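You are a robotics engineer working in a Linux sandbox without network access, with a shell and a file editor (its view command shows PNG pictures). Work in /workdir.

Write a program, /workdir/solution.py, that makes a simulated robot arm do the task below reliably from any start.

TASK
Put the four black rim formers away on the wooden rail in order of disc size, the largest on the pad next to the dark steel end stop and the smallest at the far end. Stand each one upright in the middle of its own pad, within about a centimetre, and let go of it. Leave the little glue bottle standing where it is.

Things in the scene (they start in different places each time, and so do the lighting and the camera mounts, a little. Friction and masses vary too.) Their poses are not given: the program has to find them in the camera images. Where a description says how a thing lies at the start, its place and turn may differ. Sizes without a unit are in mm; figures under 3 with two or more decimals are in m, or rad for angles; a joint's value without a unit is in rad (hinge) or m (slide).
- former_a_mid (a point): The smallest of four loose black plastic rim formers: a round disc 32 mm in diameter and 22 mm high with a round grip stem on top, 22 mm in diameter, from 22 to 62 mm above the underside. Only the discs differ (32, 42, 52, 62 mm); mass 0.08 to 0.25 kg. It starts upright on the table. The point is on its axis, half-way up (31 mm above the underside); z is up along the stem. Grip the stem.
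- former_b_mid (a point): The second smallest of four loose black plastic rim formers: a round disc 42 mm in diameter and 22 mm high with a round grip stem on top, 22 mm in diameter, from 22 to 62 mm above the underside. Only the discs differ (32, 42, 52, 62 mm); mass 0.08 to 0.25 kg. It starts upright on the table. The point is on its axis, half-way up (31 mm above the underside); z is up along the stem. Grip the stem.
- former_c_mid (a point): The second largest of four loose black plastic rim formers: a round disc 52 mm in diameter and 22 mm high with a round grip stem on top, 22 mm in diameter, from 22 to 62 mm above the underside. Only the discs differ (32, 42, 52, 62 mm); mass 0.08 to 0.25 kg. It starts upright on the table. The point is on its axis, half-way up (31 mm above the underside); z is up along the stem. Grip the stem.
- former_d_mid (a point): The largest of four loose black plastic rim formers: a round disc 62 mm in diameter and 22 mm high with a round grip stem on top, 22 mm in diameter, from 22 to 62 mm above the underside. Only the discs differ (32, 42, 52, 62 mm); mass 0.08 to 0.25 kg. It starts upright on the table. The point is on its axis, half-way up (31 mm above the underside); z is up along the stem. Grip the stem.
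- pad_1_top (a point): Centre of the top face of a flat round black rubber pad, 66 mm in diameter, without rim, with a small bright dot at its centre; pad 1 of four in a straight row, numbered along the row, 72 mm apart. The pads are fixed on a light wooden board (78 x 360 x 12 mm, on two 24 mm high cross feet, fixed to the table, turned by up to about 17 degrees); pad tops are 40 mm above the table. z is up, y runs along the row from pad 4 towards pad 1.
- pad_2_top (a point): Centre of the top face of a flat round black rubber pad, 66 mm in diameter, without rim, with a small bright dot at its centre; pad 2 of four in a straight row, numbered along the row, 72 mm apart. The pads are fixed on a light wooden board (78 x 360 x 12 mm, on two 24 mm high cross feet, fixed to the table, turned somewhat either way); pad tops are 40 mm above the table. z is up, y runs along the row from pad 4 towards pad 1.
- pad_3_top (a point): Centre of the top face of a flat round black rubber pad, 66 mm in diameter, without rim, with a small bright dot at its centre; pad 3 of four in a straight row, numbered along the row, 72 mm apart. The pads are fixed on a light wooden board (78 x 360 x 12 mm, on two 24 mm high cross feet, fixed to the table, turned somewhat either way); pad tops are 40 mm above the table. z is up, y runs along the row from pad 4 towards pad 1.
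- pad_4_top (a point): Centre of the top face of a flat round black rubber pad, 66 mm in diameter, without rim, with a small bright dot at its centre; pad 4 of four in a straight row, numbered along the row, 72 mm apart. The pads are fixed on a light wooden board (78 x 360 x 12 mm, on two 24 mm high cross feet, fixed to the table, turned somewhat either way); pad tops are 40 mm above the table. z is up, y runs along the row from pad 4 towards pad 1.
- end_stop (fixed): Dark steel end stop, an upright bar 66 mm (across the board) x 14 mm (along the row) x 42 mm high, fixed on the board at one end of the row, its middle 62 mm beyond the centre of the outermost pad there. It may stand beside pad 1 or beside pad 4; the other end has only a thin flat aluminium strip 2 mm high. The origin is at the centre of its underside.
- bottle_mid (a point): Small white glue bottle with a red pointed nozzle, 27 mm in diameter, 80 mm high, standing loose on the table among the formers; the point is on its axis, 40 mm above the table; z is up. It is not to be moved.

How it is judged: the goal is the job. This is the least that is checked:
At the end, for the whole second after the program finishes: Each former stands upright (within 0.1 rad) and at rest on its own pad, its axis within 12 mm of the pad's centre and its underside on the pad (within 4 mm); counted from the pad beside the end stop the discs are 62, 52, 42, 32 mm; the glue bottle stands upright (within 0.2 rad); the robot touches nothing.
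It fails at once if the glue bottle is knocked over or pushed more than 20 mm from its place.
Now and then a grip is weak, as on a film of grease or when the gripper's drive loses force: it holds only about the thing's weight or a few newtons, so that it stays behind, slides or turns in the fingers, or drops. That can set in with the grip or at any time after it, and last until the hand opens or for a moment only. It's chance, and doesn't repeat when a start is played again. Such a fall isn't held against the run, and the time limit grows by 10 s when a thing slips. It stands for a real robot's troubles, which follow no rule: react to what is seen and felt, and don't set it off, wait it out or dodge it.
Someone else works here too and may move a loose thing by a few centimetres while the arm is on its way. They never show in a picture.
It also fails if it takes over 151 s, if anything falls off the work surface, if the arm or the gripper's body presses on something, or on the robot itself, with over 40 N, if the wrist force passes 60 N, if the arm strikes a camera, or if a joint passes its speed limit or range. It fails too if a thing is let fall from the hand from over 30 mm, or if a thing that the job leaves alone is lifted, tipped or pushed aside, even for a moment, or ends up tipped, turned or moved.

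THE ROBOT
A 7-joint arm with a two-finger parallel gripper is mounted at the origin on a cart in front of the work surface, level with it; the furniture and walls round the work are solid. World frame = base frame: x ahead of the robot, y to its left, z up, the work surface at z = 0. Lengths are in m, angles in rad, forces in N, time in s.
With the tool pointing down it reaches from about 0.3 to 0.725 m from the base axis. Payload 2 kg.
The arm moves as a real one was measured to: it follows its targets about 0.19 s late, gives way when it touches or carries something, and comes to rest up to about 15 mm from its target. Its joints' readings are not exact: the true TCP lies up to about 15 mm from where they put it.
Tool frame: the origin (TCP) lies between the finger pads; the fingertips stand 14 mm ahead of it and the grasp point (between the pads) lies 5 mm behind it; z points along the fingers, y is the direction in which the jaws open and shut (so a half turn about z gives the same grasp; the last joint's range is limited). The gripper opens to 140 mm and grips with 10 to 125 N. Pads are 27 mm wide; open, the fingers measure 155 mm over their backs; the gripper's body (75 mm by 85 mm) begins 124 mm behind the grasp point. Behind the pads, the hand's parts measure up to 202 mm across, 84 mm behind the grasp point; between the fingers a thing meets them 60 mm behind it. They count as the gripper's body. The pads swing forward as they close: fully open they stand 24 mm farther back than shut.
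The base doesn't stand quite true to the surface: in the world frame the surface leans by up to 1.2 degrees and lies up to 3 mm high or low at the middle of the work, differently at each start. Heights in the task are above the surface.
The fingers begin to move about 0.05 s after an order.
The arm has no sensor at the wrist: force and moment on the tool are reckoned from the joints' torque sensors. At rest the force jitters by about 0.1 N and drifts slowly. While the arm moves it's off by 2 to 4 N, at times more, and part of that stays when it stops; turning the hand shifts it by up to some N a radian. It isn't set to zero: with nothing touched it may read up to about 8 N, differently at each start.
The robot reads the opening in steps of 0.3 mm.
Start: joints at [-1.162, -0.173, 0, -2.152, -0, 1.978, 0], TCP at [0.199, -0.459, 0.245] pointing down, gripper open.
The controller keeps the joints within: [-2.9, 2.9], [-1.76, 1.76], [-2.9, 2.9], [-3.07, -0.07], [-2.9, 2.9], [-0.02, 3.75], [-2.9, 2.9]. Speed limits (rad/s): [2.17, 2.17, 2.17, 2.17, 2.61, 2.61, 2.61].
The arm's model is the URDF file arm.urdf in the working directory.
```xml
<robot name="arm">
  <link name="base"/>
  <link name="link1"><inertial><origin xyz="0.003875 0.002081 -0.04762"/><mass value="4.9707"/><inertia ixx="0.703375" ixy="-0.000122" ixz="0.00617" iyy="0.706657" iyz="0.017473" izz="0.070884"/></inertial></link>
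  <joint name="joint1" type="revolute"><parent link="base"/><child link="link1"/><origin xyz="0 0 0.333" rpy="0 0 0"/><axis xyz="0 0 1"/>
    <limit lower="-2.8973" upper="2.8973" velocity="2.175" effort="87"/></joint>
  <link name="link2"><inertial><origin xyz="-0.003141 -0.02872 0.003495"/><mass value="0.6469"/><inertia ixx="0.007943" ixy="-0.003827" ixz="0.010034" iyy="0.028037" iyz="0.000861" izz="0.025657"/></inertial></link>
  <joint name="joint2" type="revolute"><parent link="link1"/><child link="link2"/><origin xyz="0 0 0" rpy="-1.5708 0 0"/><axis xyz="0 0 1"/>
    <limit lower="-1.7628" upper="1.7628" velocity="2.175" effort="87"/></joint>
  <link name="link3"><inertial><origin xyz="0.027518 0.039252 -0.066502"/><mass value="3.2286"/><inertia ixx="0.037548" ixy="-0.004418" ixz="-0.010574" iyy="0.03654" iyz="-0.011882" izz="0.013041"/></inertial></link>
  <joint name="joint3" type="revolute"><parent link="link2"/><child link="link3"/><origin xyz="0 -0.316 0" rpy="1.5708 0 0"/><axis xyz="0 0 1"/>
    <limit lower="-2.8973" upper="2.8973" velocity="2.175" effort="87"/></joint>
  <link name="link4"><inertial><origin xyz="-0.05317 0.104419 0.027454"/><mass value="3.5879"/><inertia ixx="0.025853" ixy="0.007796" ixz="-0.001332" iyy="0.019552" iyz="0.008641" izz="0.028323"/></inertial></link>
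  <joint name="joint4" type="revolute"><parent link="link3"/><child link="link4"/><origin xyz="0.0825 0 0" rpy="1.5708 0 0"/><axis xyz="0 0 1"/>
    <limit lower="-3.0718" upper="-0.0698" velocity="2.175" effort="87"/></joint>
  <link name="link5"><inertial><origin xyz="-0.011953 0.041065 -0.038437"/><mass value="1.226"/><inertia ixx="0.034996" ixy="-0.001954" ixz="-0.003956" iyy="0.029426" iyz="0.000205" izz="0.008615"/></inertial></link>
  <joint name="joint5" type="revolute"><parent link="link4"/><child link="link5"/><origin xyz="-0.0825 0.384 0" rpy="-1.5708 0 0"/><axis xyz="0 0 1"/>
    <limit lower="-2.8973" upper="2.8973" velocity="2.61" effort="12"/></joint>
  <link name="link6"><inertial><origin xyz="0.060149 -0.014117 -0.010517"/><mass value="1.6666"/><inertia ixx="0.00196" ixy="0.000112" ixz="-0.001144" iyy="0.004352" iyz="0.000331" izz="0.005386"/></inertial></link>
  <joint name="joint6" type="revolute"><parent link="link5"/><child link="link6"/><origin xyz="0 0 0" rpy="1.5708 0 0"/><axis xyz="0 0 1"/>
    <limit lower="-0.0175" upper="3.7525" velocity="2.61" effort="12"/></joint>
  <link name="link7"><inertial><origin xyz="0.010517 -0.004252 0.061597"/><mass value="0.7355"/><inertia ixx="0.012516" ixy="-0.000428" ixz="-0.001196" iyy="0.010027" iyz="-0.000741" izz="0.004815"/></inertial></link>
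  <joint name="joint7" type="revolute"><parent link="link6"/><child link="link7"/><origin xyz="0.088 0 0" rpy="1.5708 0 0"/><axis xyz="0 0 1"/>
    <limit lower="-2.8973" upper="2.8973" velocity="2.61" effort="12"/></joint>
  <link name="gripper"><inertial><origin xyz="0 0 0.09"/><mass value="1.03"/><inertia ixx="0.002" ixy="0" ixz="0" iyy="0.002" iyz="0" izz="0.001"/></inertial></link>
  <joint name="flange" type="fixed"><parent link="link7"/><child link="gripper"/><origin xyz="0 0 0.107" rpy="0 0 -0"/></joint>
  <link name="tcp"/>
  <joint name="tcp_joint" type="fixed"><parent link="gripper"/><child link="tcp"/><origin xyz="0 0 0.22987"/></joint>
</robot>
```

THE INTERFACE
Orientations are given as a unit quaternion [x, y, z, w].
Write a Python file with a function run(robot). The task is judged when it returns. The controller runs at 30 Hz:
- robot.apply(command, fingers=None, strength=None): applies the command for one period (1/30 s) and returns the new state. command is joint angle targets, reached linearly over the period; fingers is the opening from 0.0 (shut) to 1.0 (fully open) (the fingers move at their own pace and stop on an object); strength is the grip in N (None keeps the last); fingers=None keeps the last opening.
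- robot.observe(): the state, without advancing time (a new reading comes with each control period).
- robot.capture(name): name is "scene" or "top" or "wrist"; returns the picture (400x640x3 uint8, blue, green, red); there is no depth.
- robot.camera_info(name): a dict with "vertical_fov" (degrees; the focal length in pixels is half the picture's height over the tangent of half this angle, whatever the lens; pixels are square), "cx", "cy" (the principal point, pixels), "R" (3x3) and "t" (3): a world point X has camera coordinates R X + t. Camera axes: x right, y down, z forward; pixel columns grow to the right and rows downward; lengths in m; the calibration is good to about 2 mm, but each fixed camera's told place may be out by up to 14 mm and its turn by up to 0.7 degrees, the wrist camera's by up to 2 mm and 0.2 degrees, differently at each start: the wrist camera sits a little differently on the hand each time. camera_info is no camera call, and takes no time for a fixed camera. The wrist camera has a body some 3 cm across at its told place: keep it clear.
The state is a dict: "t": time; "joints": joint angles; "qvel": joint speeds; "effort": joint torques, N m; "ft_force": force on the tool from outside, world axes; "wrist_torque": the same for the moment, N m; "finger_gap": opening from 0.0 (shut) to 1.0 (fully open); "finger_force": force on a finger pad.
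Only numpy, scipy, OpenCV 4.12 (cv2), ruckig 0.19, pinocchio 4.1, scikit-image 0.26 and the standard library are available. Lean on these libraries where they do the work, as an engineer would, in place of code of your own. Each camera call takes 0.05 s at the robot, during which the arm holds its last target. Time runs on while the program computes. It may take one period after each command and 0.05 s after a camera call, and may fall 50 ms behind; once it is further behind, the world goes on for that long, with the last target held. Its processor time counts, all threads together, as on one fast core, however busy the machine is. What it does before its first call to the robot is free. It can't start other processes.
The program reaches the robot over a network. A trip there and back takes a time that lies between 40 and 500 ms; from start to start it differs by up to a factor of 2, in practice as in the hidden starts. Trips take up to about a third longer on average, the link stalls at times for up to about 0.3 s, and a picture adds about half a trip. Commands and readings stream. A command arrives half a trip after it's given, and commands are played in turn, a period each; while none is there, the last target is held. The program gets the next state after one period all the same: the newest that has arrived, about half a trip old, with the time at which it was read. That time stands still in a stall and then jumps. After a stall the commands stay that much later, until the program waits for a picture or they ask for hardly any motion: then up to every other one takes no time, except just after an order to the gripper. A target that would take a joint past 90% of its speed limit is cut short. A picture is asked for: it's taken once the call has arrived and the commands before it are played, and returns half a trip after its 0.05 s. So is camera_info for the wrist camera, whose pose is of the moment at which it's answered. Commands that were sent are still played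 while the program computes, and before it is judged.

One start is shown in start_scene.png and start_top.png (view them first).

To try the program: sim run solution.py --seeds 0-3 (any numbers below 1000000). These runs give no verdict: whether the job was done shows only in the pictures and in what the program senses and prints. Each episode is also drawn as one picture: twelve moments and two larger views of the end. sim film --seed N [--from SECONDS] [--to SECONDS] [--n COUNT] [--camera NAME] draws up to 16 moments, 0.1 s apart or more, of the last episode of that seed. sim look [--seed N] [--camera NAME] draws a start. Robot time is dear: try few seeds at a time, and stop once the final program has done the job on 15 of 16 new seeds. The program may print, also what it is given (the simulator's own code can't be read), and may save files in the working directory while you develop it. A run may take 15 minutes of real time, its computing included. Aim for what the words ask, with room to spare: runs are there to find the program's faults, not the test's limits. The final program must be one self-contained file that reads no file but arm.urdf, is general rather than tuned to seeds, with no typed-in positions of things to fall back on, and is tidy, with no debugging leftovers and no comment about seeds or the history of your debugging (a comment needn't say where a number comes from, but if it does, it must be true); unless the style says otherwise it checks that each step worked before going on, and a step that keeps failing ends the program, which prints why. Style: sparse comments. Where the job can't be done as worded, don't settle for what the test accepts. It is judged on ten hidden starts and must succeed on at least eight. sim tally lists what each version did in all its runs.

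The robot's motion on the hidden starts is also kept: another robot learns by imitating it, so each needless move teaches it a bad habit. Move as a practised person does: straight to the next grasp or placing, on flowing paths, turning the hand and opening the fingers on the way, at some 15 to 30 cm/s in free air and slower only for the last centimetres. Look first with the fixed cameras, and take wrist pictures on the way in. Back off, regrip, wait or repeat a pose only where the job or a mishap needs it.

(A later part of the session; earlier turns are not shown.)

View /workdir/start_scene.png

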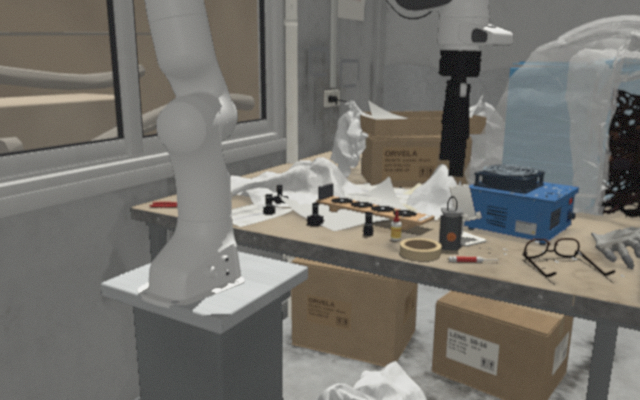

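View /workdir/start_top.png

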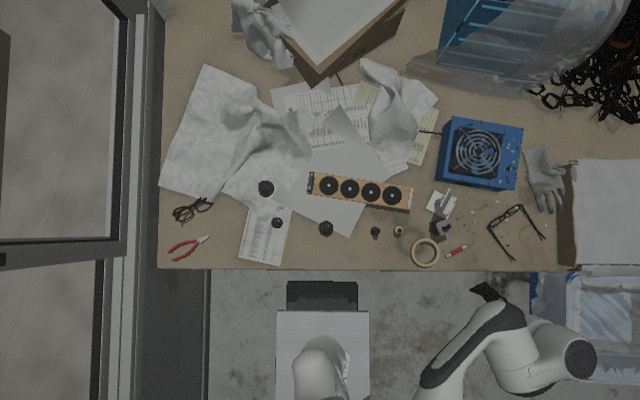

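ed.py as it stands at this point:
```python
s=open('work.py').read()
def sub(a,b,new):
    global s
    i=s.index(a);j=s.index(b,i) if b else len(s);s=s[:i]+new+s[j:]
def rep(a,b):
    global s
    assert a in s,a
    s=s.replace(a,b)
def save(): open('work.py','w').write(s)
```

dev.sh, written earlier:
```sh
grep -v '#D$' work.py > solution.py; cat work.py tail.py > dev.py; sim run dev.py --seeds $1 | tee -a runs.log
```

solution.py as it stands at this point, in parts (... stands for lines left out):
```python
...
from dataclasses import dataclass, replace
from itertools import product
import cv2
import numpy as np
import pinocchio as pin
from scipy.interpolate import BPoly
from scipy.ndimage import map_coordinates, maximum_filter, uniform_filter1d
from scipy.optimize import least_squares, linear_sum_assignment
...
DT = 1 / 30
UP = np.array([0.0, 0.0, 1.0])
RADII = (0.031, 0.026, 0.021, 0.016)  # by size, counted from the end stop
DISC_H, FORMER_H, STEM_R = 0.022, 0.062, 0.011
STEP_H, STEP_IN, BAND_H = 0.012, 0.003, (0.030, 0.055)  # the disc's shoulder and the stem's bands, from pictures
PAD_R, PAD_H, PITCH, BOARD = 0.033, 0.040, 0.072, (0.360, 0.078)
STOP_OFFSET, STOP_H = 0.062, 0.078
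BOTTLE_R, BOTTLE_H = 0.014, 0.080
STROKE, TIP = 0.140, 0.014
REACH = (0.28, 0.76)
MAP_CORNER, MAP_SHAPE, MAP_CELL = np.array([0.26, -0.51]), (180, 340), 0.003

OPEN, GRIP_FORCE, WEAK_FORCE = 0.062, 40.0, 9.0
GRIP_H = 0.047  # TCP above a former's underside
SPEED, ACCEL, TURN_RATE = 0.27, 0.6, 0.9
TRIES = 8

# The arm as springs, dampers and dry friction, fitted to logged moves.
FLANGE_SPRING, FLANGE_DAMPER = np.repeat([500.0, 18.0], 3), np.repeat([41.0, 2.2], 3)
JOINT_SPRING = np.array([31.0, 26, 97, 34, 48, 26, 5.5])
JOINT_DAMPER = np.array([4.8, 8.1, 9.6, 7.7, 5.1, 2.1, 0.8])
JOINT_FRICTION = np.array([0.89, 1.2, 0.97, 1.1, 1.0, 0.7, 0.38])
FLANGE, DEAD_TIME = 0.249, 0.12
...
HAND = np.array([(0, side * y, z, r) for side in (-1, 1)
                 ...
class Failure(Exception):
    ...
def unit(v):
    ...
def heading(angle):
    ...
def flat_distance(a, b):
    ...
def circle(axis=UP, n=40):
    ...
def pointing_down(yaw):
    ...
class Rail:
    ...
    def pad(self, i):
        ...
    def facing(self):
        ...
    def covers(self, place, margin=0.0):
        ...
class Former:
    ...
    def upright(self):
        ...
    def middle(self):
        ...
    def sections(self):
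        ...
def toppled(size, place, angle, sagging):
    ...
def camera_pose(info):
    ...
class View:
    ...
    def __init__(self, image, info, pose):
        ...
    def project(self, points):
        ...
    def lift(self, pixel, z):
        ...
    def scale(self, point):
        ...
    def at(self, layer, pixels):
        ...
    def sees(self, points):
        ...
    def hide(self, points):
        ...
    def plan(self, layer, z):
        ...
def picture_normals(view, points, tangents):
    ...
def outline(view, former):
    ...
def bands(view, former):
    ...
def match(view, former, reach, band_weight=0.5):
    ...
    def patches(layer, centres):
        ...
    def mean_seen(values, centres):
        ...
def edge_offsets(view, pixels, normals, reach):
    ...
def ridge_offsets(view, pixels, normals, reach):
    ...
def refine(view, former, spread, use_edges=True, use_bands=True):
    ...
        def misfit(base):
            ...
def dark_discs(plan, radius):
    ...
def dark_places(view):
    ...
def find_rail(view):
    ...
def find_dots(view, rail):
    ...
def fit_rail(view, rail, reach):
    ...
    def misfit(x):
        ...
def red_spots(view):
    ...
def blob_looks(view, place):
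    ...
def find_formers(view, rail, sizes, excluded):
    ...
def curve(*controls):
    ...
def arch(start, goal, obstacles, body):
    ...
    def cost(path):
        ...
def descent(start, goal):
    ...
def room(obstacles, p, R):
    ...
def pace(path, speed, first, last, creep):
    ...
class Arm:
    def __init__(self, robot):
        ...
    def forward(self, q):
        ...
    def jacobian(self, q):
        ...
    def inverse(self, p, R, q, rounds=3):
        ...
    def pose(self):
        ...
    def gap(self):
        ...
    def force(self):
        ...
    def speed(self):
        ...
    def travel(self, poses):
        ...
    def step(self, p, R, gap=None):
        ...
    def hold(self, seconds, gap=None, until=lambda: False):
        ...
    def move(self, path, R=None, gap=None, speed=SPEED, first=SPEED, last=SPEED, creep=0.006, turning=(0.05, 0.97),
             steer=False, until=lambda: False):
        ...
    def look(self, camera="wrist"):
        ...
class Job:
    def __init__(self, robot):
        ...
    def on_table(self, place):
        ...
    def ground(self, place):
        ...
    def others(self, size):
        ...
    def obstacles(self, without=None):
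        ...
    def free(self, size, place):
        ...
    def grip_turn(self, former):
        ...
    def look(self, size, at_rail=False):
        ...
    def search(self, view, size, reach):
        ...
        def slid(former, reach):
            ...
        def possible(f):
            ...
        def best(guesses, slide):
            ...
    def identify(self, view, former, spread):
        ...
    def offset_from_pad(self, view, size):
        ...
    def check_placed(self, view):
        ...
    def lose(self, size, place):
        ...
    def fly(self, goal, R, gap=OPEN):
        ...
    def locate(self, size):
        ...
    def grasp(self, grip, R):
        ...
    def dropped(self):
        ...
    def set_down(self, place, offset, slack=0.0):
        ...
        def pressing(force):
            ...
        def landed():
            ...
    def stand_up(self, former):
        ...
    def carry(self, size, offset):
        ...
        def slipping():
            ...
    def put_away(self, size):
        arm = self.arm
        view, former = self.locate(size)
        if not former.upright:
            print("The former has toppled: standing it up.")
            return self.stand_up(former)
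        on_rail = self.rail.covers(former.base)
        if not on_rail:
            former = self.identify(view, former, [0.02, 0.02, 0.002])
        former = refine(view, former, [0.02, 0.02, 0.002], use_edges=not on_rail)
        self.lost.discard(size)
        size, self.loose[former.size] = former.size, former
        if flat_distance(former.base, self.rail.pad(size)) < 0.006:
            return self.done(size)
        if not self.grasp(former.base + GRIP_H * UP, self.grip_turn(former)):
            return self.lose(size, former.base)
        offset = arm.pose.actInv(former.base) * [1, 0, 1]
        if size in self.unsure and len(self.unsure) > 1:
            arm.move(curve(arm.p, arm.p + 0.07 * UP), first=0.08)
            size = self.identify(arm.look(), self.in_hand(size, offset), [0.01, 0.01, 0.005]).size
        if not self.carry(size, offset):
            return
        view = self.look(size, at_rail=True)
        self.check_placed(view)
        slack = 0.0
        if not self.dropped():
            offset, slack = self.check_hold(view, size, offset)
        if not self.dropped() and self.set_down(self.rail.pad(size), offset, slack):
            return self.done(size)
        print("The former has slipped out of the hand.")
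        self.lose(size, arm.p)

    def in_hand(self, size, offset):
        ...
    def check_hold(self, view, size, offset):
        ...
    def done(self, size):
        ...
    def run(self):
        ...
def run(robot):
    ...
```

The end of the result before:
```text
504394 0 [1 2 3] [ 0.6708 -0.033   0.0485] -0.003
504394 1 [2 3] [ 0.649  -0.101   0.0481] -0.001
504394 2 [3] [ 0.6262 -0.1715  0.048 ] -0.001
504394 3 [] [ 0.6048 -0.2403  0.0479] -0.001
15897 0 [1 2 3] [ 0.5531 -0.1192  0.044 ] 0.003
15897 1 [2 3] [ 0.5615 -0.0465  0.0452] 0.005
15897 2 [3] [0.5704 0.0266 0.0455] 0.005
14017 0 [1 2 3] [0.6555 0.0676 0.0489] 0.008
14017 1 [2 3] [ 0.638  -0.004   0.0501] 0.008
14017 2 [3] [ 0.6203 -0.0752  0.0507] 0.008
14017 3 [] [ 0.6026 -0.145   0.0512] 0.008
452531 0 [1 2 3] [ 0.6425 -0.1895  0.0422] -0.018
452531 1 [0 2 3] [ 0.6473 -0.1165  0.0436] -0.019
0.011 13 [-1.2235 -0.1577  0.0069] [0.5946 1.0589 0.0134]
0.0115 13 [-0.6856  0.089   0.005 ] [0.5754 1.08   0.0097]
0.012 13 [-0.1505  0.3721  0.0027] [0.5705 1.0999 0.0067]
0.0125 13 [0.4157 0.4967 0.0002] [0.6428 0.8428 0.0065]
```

```bash
cd /workdir; python - <<'E'
from ed import *
rep("(0.030, 0.055), 0.011","(0.030, 0.055), 0.0118")
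rep("GRIP_H = 0.047","GRIP_H = 0.049")
rep('''        if not self.dropped() and self.set_down(self.rail.pad(size), offset, slack):
''','''        if not self.dropped() and self.set_down(self.rail.pad(size), offset, slack):
            early = (arm.pose.act(offset) - self.rail.pad(size))[2]
            if not on_rail and early < 0.005:
                self.levels.append((former.base - early * UP, 0.004))
''')
save()
E
bash dev.sh 36; bash dev.sh 40-42
```

```text
seed 36: ran (51.03 s, 0.78 s of it while the program computed)
  peaks (forces smoothed over 0.04 s; joint_speed as a share of its limit): {'wrist_N': 7.64, 'joint_speed': 0.5}
  printed:
    found 4.2 0 [0.3952 0.2134 0.    ] (array([ 0.4194,  0.2167, -0.    ]), 0.97, False, np.float64(1.0))
    sizes 0 [0.89 0.26 0.05 0.07]
    grip 0.02013 [ 0.5164  1.6986 48.3514] [-0.2455 -0.9687  0.    ]
    rail [ 0.6505 -0.0813  0.0391] 1.499 -0.008 [1 2 3]
    held [-2.1241 -0.3526  0.0154] [-0.8385  0.237   5.0021]
    down True [ 0.2517  2.087  -0.2577] [-0.0019  0.0007 -5.8001] [-0.0029 -2.8562  0.    ] [0.2537 0.6389 5.3391]
    rail [ 0.6548 -0.0783  0.0391] 1.499 -0.008 [3]
    found 14.2 1 [ 0.5069  0.1243 -0.    ] (array([ 0.5274,  0.1237, -0.0001]), 0.94, False, np.float64(1.0))
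    sizes 1 [0.85 0.44 0.19]
    grip 0.021119999999999996 [ 0.594   1.2718 47.7902] [-0.6217 -0.6164  0.    ]
    The grip has gone weak: setting the former down to take it anew.
    down True [ 1.3343  1.4689 -6.5985] [  0.0001  -0.     -14.5765] [-1.6904  1.6148  0.    ] [-1.8652 -2.4197  7.376 ]
    rail [ 0.655  -0.0791  0.0391] 1.499 -0.008 [3]
    found 19.9 1 [ 0.5308  0.1251 -0.0002] (array([ 0.5304,  0.1215, -0.0002]), 0.84, False, np.float64(1.0))
    sizes 1 [0.83 0.22 0.28]
    grip 0.02013 [ 0.1397  1.4971 48.173 ] [-0.6508 -0.5334  0.    ]
    The grip has gone weak: setting the former down to take it anew.
    down True [ 2.3989  1.3564 -6.8492] [  0.0001  -0.     -16.9372] [-0.95   -1.5463  0.    ] [0.0609 1.0364 1.4711]
    rail [ 0.6549 -0.079   0.0391] 1.499 -0.008 [3]
    found 25.4 1 [ 0.5336  0.1237 -0.0002] (array([ 0.5293,  0.1124, -0.0002]), 0.95, False, np.float64(1.0))
    sizes 1 [0.87 0.22 0.02]
    grip 0.021119999999999996 [ 0.4912  1.7568 47.792 ] [-0.8407  0.056   0.    ]
    rail [ 0.6506 -0.0805  0.0406] 1.5 -0.007 [2 3]
      on pad 0 0.82 [-0.3253  1.2104]
    held [-1.0571 -0.2816  0.0037] [-1.0571 -0.2816  0.0037]
    down True [-0.547  -1.9817 -1.2146] [-0.0002 -0.0001 -9.2034] [1.1063 3.827  0.    ] [-0.1348 -0.6047  4.2127]
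    found 34.6 2 [ 0.5041  0.2419 -0.    ] (array([0.527 , 0.242 , 0.0006]), 0.9, False, np.float64(1.0))
    sizes 2 [0.47 0.27]
    grip 0.02013 [ 0.1172  1.0648 48.454 ] [-0.1681 -0.3762  0.    ]
    rail [ 0.6509 -0.0792  0.0406] 1.5 -0.007 [3]
      on pad 0 0.92 [-0.9223 -1.4287]
      on pad 1 0.85 [-0.0778 -4.048 ]
    held [-1.3094 -0.5221 -0.0029] [-1.3094 -0.5221 -0.0029]
    down True [ 0.3189 -2.3228 -0.6922] [-0.0004 -0.0002 -6.2813] [0.516  4.1413 0.    ] [-1.115   1.0622  8.8342]
    rail [ 0.656  -0.0775  0.0407] 1.5 -0.007 [3]
    found 42.6 3 [ 0.4432 -0.0095 -0.0003] (array([ 0.4455, -0.0086, -0.0001]), 0.98, False, np.float64(1.0))
    sizes 3 [0.87]
    grip 0.021119999999999996 [-0.3561 -1.2636 47.5435] [-0.8555  1.4241  0.    ]
      on pad 0 0.78 [-1.3304 -2.374 ]
      on pad 1 0.95 [-0.6496 -5.0718]
      on pad 2 0.84 [ 0.91   -3.1963]
    held [-0.3918 -0.2499  0.0037] [-0.3918 -0.2499  0.0037]
    down True [ 0.203   1.9914 -2.1557] [-0.0001  0.0001 -7.9649] [ 0.117  -1.9331  0.    ] [ 0.0787 -0.5382  5.257 ]
      on pad 0 0.91 [-1.2094 -2.3227]
      on pad 1 0.83 [-0.4918 -5.2933]
      on pad 2 0.88 [ 0.9373 -3.7089]
      on pad 3 0.99 [0.6023 1.589 ]
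    All four formers stand on their pads.
    clearance {'hand': (-0.0127, 31.45), 'former': (0.0112, 30.375)} end 49.1667
    key 452531 trip 0.0667
seed 36 drawn, picture: /workdir/pics/film_11_36.png
1 run
seed 40: ran (84.93 s, 2.1 s of it while the program computed)
  peaks (forces smoothed over 0.04 s; joint_speed as a share of its limit): {'wrist_N': 12.57, 'joint_speed': 0.72}
  printed:
    found 4.5 0 [ 0.4481  0.1603 -0.    ] (array([0.4807, 0.1693, 0.    ]), 0.91, False, np.float64(1.0))
    sizes 0 [0.82 0.51 0.18 0.14]
    grip 0.019799999999999998 [ 0.5482  0.9754 47.9904] [-0.0112 -1.0803  0.    ]
    rail [ 0.6904 -0.1194  0.038 ] 1.296 -0.01 [1 2 3]
    held [-2.8417  1.7363 -0.0024] [-2.8417  1.7363 -0.0024]
    down True [0.3098 2.9074 2.3456] [-0.0053  0.0006 -3.0799] [ 0.4307 -1.9374  0.    ] [ 0.0909 -1.8542  5.6892]
    found 14.5 1 [ 0.5244  0.2814 -0.    ] (array([ 0.5572,  0.2965, -0.0016]), 0.71, True, np.float64(1.0))
    sizes 1 [0.45 0.12 0.19]
    grip 0.019799999999999998 [ 0.3857  0.4394 48.4041] [0.2683 0.1238 0.    ]
    rail [ 0.6902 -0.1183  0.0391] 1.296 -0.009 [2 3]
      on pad 0 0.84 [1.2717 1.0168]
    held [1.4289 1.4612 0.0129] [1.4289 1.4612 0.0129]
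    down True [-0.4253 -0.2935  2.0249] [ 0.0007 -0.0016 -3.1771] [0.7288 2.7833 0.    ] [-2.2777  0.1314  4.0968]
    found 24.1 2 [ 0.467   0.0662 -0.0019] (array([ 0.4714,  0.066 , -0.0022]), 0.95, False, np.float64(1.0))
    sizes 2 [0.83 0.42]
    grip 0.02013 [ 0.7702  2.2992 47.868 ] [-0.8264  0.3225  0.    ]
    rail [ 0.6906 -0.1173  0.0391] 1.296 -0.009 [3]
      on pad 0 1.0 [-0.0485 -1.6711]
      on pad 1 0.84 [ 0.0537 -2.7083]
    held [-0.9067  2.0579 -0.0111] [-0.9067  2.0579 -0.0111]
    down True [ 0.5015  0.9653 -2.4519] [-0.0004 -0.0005 -7.8917] [ 0.4076 -0.7144  0.    ] [-0.7231 -1.7982  7.452 ]
    rail [ 0.6915 -0.1183  0.0391] 1.296 -0.009 [3]
    found 32.5 3 [ 0.5648 -0.1699 -0.002 ] (array([ 0.5692, -0.1701, -0.0013]), 0.96, False, np.float64(1.0))
    sizes 3 [0.74]
    grip 0.02013 [-0.3836 -2.6815 48.0043] [-0.2417  2.0403  0.    ]
    The grip has gone weak: setting the former down to take it anew.
    down True [ 2.0635 -2.8982 -4.3034] [ -0.       0.     -17.4182] [0.2685 4.4264 0.    ] [-0.7635 -0.3437  3.6809]
    rail [ 0.6916 -0.1196  0.0391] 1.296 -0.009 [3]
    found 38.2 3 [ 0.5726 -0.1738 -0.0013] (array([ 0.5662, -0.1792, -0.0013]), 0.94, False, np.float64(1.0))
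    sizes 3 [0.84]
    grip 0.02013 [-0.2404 -1.6247 48.2322] [-0.4835  1.8356  0.    ]
    The grip has gone weak: setting the former down to take it anew.
    down True [ 3.6084 -2.4125 -4.5321] [ -0.       0.     -19.7118] [-0.9412  3.0448  0.    ] [-0.622   0.1626  3.8995]
    rail [ 0.6914 -0.1197  0.0391] 1.296 -0.009 [3]
    found 43.9 3 [ 0.5718 -0.182  -0.0013] (array([ 0.5638, -0.193 , -0.0013]), 0.98, False, np.float64(1.0))
    sizes 3 [0.79]
    grip 0.02013 [-0.1198 -2.1714 48.144 ] [-0.4234  1.8528  0.    ]
    rail [ 0.7032 -0.1324  0.0392] 1.296 -0.009 [3]
      on pad 0 0.91 [-13.2307  12.3727]
    The 62 mm former is not in the middle of its pad.
      on pad 1 0.95 [-13.3826  11.4424]
    The 52 mm former is not in the middle of its pad.
    held [-0.3886  2.3261 -0.0179] [-0.3886  2.3261 -0.0179]
    down True [ 0.0618  1.8186 -3.3475] [-0.0017  0.0016 -9.9309] [ 0.1748 -1.7675  0.    ] [-1.7831 -1.5825  3.5466]
    rail [ 0.7073 -0.1297  0.0392] 1.296 -0.009 [3]
    found 53.2 0 [ 0.6739 -0.2363  0.0392] (array([ 0.661 , -0.224 ,  0.0392]), 0.82, False, np.float64(1.0))
    grip 0.02013 [-1.8125  2.6052 48.5121] [-1.2501 -1.9233  0.    ]
    rail [ 0.688  -0.1179  0.0359] 1.288 -0.009 [0 3]
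      on pad 2 0.91 [2.9865 3.8026]
      on pad 3 0.84 [ 14.4853 -10.9179]
    The 32 mm former is not in the middle of its pad.
    held [ 3.6237  2.1061 -0.0045] [ 3.6237  2.1061 -0.0045]
    down True [-1.9468 -2.7356  2.919 ] [ 0.0087 -0.0081 -2.5581] [0.5884 1.1828 0.    ] [-3.7868  1.0466  4.3801]
    rail [ 0.69   -0.1186  0.0359] 1.288 -0.009 [3]
    lying Former(size=1, base=array([ 0.6956, -0.0668,  0.0679]), axis=array([ 0.6735,  0.6504, -0.3511]), score=0.42986154556274414, buried=False) Former(size=1, base=array([ 0.6831, -0.1543,  0.0359]), axis=array([0., 0., 1.]), score=0.38757801055908203, buried=False)
    found 61.3 1 [ 0.6934 -0.167   0.0392] None
    rail [ 0.6883 -0.1171  0.0359] 1.288 -0.009 [3]
    lying Former(size=1, base=array([ 0.6584, -0.1554,  0.0679]), axis=array([ 0.9001,  0.2581, -0.3511]), score=0.38064491748809814, buried=False) Former(size=1, base=array([ 0.6917, -0.1537,  0.0359]), axis=array([0., 0., 1.]), score=0.33514004945755005, buried=False)
    found 63.8 1 [ 0.6934 -0.167   0.0392] None
    rail [ 0.6858 -0.124   0.0358] 1.288 -0.009 [3]
    found 71.0 1 [ 0.6013 -0.2671  0.    ] (array([ 0.6801, -0.1538,  0.0359]), 1.0, False, np.float64(1.0))
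    found 72.9 1 [ 0.6801 -0.1538  0.0359] (array([ 0.6799, -0.1564,  0.0359]), 0.85, False, np.float64(1.0))
    rail [ 0.6888 -0.1176  0.0359] 1.288 -0.009 [3]
    found 74.6 3 [ 0.7182 -0.0142  0.0359] (array([ 0.7319, -0.029 ,  0.0359]), 0.97, False, np.float64(1.0))
    grip 0.025079999999999998 [ 0.1534 -0.3898 48.2546] [-0.1595 -1.2982  0.    ]
    rail [ 0.6891 -0.1152  0.0359] 1.288 -0.009 [3]
      on pad 0 0.98 [ -6.1826 -11.0609]
      on pad 1 0.96 [ 1.2268 -8.3997]
      on pad 2 0.85 [ 2.0042 -2.4843]
    held [2.6294 2.0945 0.0248] [2.6294 2.0945 0.0248]
    down True [-1.0634 -0.2611  1.7257] [ 0.0004 -0.0026 -3.5281] [-0.3029  3.7134  0.    ] [-4.1554 -0.6095  7.4943]
      on pad 0 0.95 [ -5.7257 -10.3826]
      on pad 1 0.99 [ 1.6839 -8.1867]
      on pad 2 0.86 [ 2.2522 -2.8309]
      on pad 3 0.99 [-0.4906 -0.8837]
    All four formers stand on their pads.
    clearance {'hand': (-0.014, 11.0333), 'former': (0.0, 11.0333)} end 82.95
    key 268503 trip 0.0917
seed 41: ran (36.27 s, 0.47 s of it while the program computed)
  peaks (forces smoothed over 0.04 s; joint_speed as a share of its limit): {'wrist_N': 25.11, 'joint_speed': 0.31}; upsets: ['former_d was moved 15 mm at 3.0 s']
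  printed:
    rail [0.536  0.0392 0.0519] 1.762 -0.005 [1 2]
    found 4.8 0 [0.4012 0.2559 0.    ] (array([0.4278, 0.2353, 0.008 ]), 0.96, False, np.float64(1.0))
    sizes 0 [0.75 0.39 0.02 0.02]
    grip 0.01947 [ 0.1886  0.8913 48.3912] [ 0.0142 -1.252   0.    ]
    rail [0.5399 0.0293 0.0437] 1.753 -0.025 [1 2 3]
    held [-1.9793 -0.7046  0.0095] [-0.92   -0.3758  5.005 ]
    down True [0.5814 2.3271 7.6039] [-0.0014  0.0037  2.4465] [ 0.0496 -1.989   0.    ] [-2.0873 -2.0617  6.0087]
    rail [0.5378 0.0256 0.0393] 1.754 -0.034 [1 2]
    found 14.0 1 [ 0.492  -0.316   0.0037] (array([ 0.4933, -0.3115,  0.0026]), 0.99, False, np.float64(1.0))
    sizes 1 [0.78 0.   0.12]
    The fingers met something on the way down.
    rail [0.5384 0.0252 0.0389] 1.753 -0.034 [1 2]
    found 16.6 1 [ 0.493  -0.3126  0.0026] (array([ 0.493 , -0.3126,  0.0018]), 0.95, False, np.float64(1.0))
    sizes 1 [0.81 0.26 0.05]
    The fingers met something on the way down.
    rail [0.5381 0.0247 0.0396] 1.753 -0.033 [1 2]
    found 19.6 1 [ 0.4929 -0.3134  0.0018] (array([ 0.4927, -0.3123,  0.0012]), 0.98, False, np.float64(1.0))
    sizes 1 [0.8  0.26 0.01]
    The fingers met something on the way down.
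    rail [0.5383 0.0249 0.0392] 1.753 -0.033 [1 2]
    found 22.4 1 [ 0.4929 -0.3134  0.0012] (array([ 0.4927, -0.3123,  0.0008]), 0.99, False, np.float64(1.0))
    sizes 1 [0.75 0.28 0.01]
    The fingers met something on the way down.
    rail [0.5384 0.025  0.0391] 1.751 -0.033 [1 2]
    found 25.3 1 [ 0.493  -0.3133  0.0008] (array([ 0.4928, -0.3122,  0.0004]), 0.96, False, np.float64(1.0))
    sizes 1 [0.74 0.27 0.01]
    The fingers met something on the way down.
    rail [0.5384 0.0253 0.0389] 1.751 -0.033 [1 2]
    found 28.0 1 [ 0.493  -0.3133  0.0004] (array([ 0.4928, -0.3122,  0.0001]), 0.95, False, np.float64(1.0))
    sizes 1 [0.73 0.27 0.  ]
    The fingers met something on the way down.
    rail [0.5384 0.0253 0.039 ] 1.751 -0.033 [1 2]
    found 30.8 1 [ 0.493  -0.3133  0.0001] (array([ 0.493 , -0.3133, -0.0002]), 0.96, False, np.float64(1.0))
    sizes 1 [0.73 0.27 0.03]
    The fingers met something on the way down.
    rail [0.5382 0.0248 0.0394] 1.752 -0.033 [1 2]
    found 33.6 1 [ 0.4932 -0.3133 -0.0002] (array([ 0.4932, -0.3133, -0.0004]), 0.94, False, np.float64(1.0))
    sizes 1 [0.73 0.25 0.02]
    The fingers met something on the way down.
    Stopped: the 52 mm former could not be put away in 8 tries
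    clearance {'hand': (-0.014, 11.4833), 'former': (0.0, 11.4833)} end 34.7833
    key 359025 trip 0.0917
seed 42: ran (41.88 s, 0.8 s of it while the program computed)
  peaks (forces smoothed over 0.04 s; joint_speed as a share of its limit): {'wrist_N': 8.91, 'joint_speed': 0.65}
  printed:
    rail [ 0.5848 -0.1544  0.041 ] 1.658 0.0 [2]
    found 3.4 0 [ 0.4861 -0.116   0.    ] (array([ 0.494 , -0.1197,  0.    ]), 0.89, False, np.float64(1.0))
    sizes 0 [0.93 0.45 0.14 0.14]
    grip 0.019799999999999998 [-0.9324  1.218  48.324 ] [-1.2375 -1.5215  0.    ]
    rail [ 0.582  -0.1563  0.041 ] 1.676 -0.004 [1 2 3]
    held [-0.178   1.1723 -0.0121] [-0.178   1.1723 -0.0121]
    down True [ 0.5906  2.2241 -1.8827] [-0.0006  0.0005 -7.1338] [-0.7402 -3.3661  0.    ] [-1.0839 -0.6257  5.461 ]
    found 12.8 1 [0.5247 0.3148 0.    ] (array([0.5382, 0.3161, 0.0007]), 0.82, False, np.float64(1.0))
    sizes 1 [0.74 0.22 0.21]
    grip 0.021119999999999996 [ 0.0432 -0.2069 47.7049] [-1.8468  3.0365  0.    ]
    rail [ 0.5824 -0.1553  0.0424] 1.676 -0.002 [2 3]
      on pad 0 0.72 [0.8533 0.3766]
    held [-0.3874  1.4744  0.0153] [-0.3874  1.4744  0.0153]
    down True [-0.3306 -1.2058 -5.9682] [ -0.0001  -0.0002 -11.6131] [1.1408 3.0865 0.    ] [-1.0513  1.8088  5.9724]
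    rail [ 0.5844 -0.1502  0.0458] 1.674 -0.003 [2 3]
    found 24.4 2 [0.4854 0.1116 0.001 ] (array([0.4873, 0.1126, 0.004 ]), 0.74, False, np.float64(1.0))
    sizes 2 [0.85 0.45]
    grip 0.021119999999999996 [-0.7684  1.2088 47.7935] [-0.7793 -0.958   0.    ]
    rail [ 0.5832 -0.1539  0.0424] 1.676 -0.002 [3]
      on pad 0 0.94 [ 0.4582 -2.2067]
      on pad 1 0.83 [-2.2156 -2.9382]
    held [0.0338 0.9161 0.007 ] [0.0338 0.9161 0.007 ]
    down True [-0.0791 -1.9589 -0.6018] [-0.0004 -0.0013 -2.9148] [0.8198 3.2133 0.    ] [-1.8628 -1.3092  6.3038]
    found 32.6 3 [ 0.4446 -0.306   0.0004] (array([ 0.4451, -0.305 ,  0.0004]), 0.89, False, np.float64(1.0))
    sizes 3 [0.88]
    grip 0.019799999999999998 [ 1.165   0.1307 47.8766] [0.4285 1.0176 0.    ]
      on pad 0 0.93 [ 0.85   -2.4258]
      on pad 1 0.97 [-1.964  -3.4573]
      on pad 2 0.83 [ 0.5989 -2.6904]
    held [ 1.6951  0.0369 -0.0031] [ 1.6951  0.0369 -0.0031]
    down True [-0.0374  1.2719  0.4976] [ 0.0003  0.     -8.7825] [-0.9839 -2.3284  0.    ] [ 0.8225 -0.1993  6.0597]
      on pad 0 0.88 [ 0.9553 -2.9037]
      on pad 1 1.0 [-1.8134 -4.0507]
      on pad 2 0.78 [ 0.8457 -3.5046]
      on pad 3 0.59 [-0.1386 -0.5803]
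    All four formers stand on their pads.
    clearance {'hand': (-0.014, 9.025), 'former': (0.0, 9.025)} end 39.975
    key 75291 trip 0.0583
seed 40 drawn, picture: /workdir/pics/film_14_40.png
seed 41 drawn, picture: /workdir/pics/film_14_41.png
seed 42 drawn, picture: /workdir/pics/film_14_42.png
3 run
```

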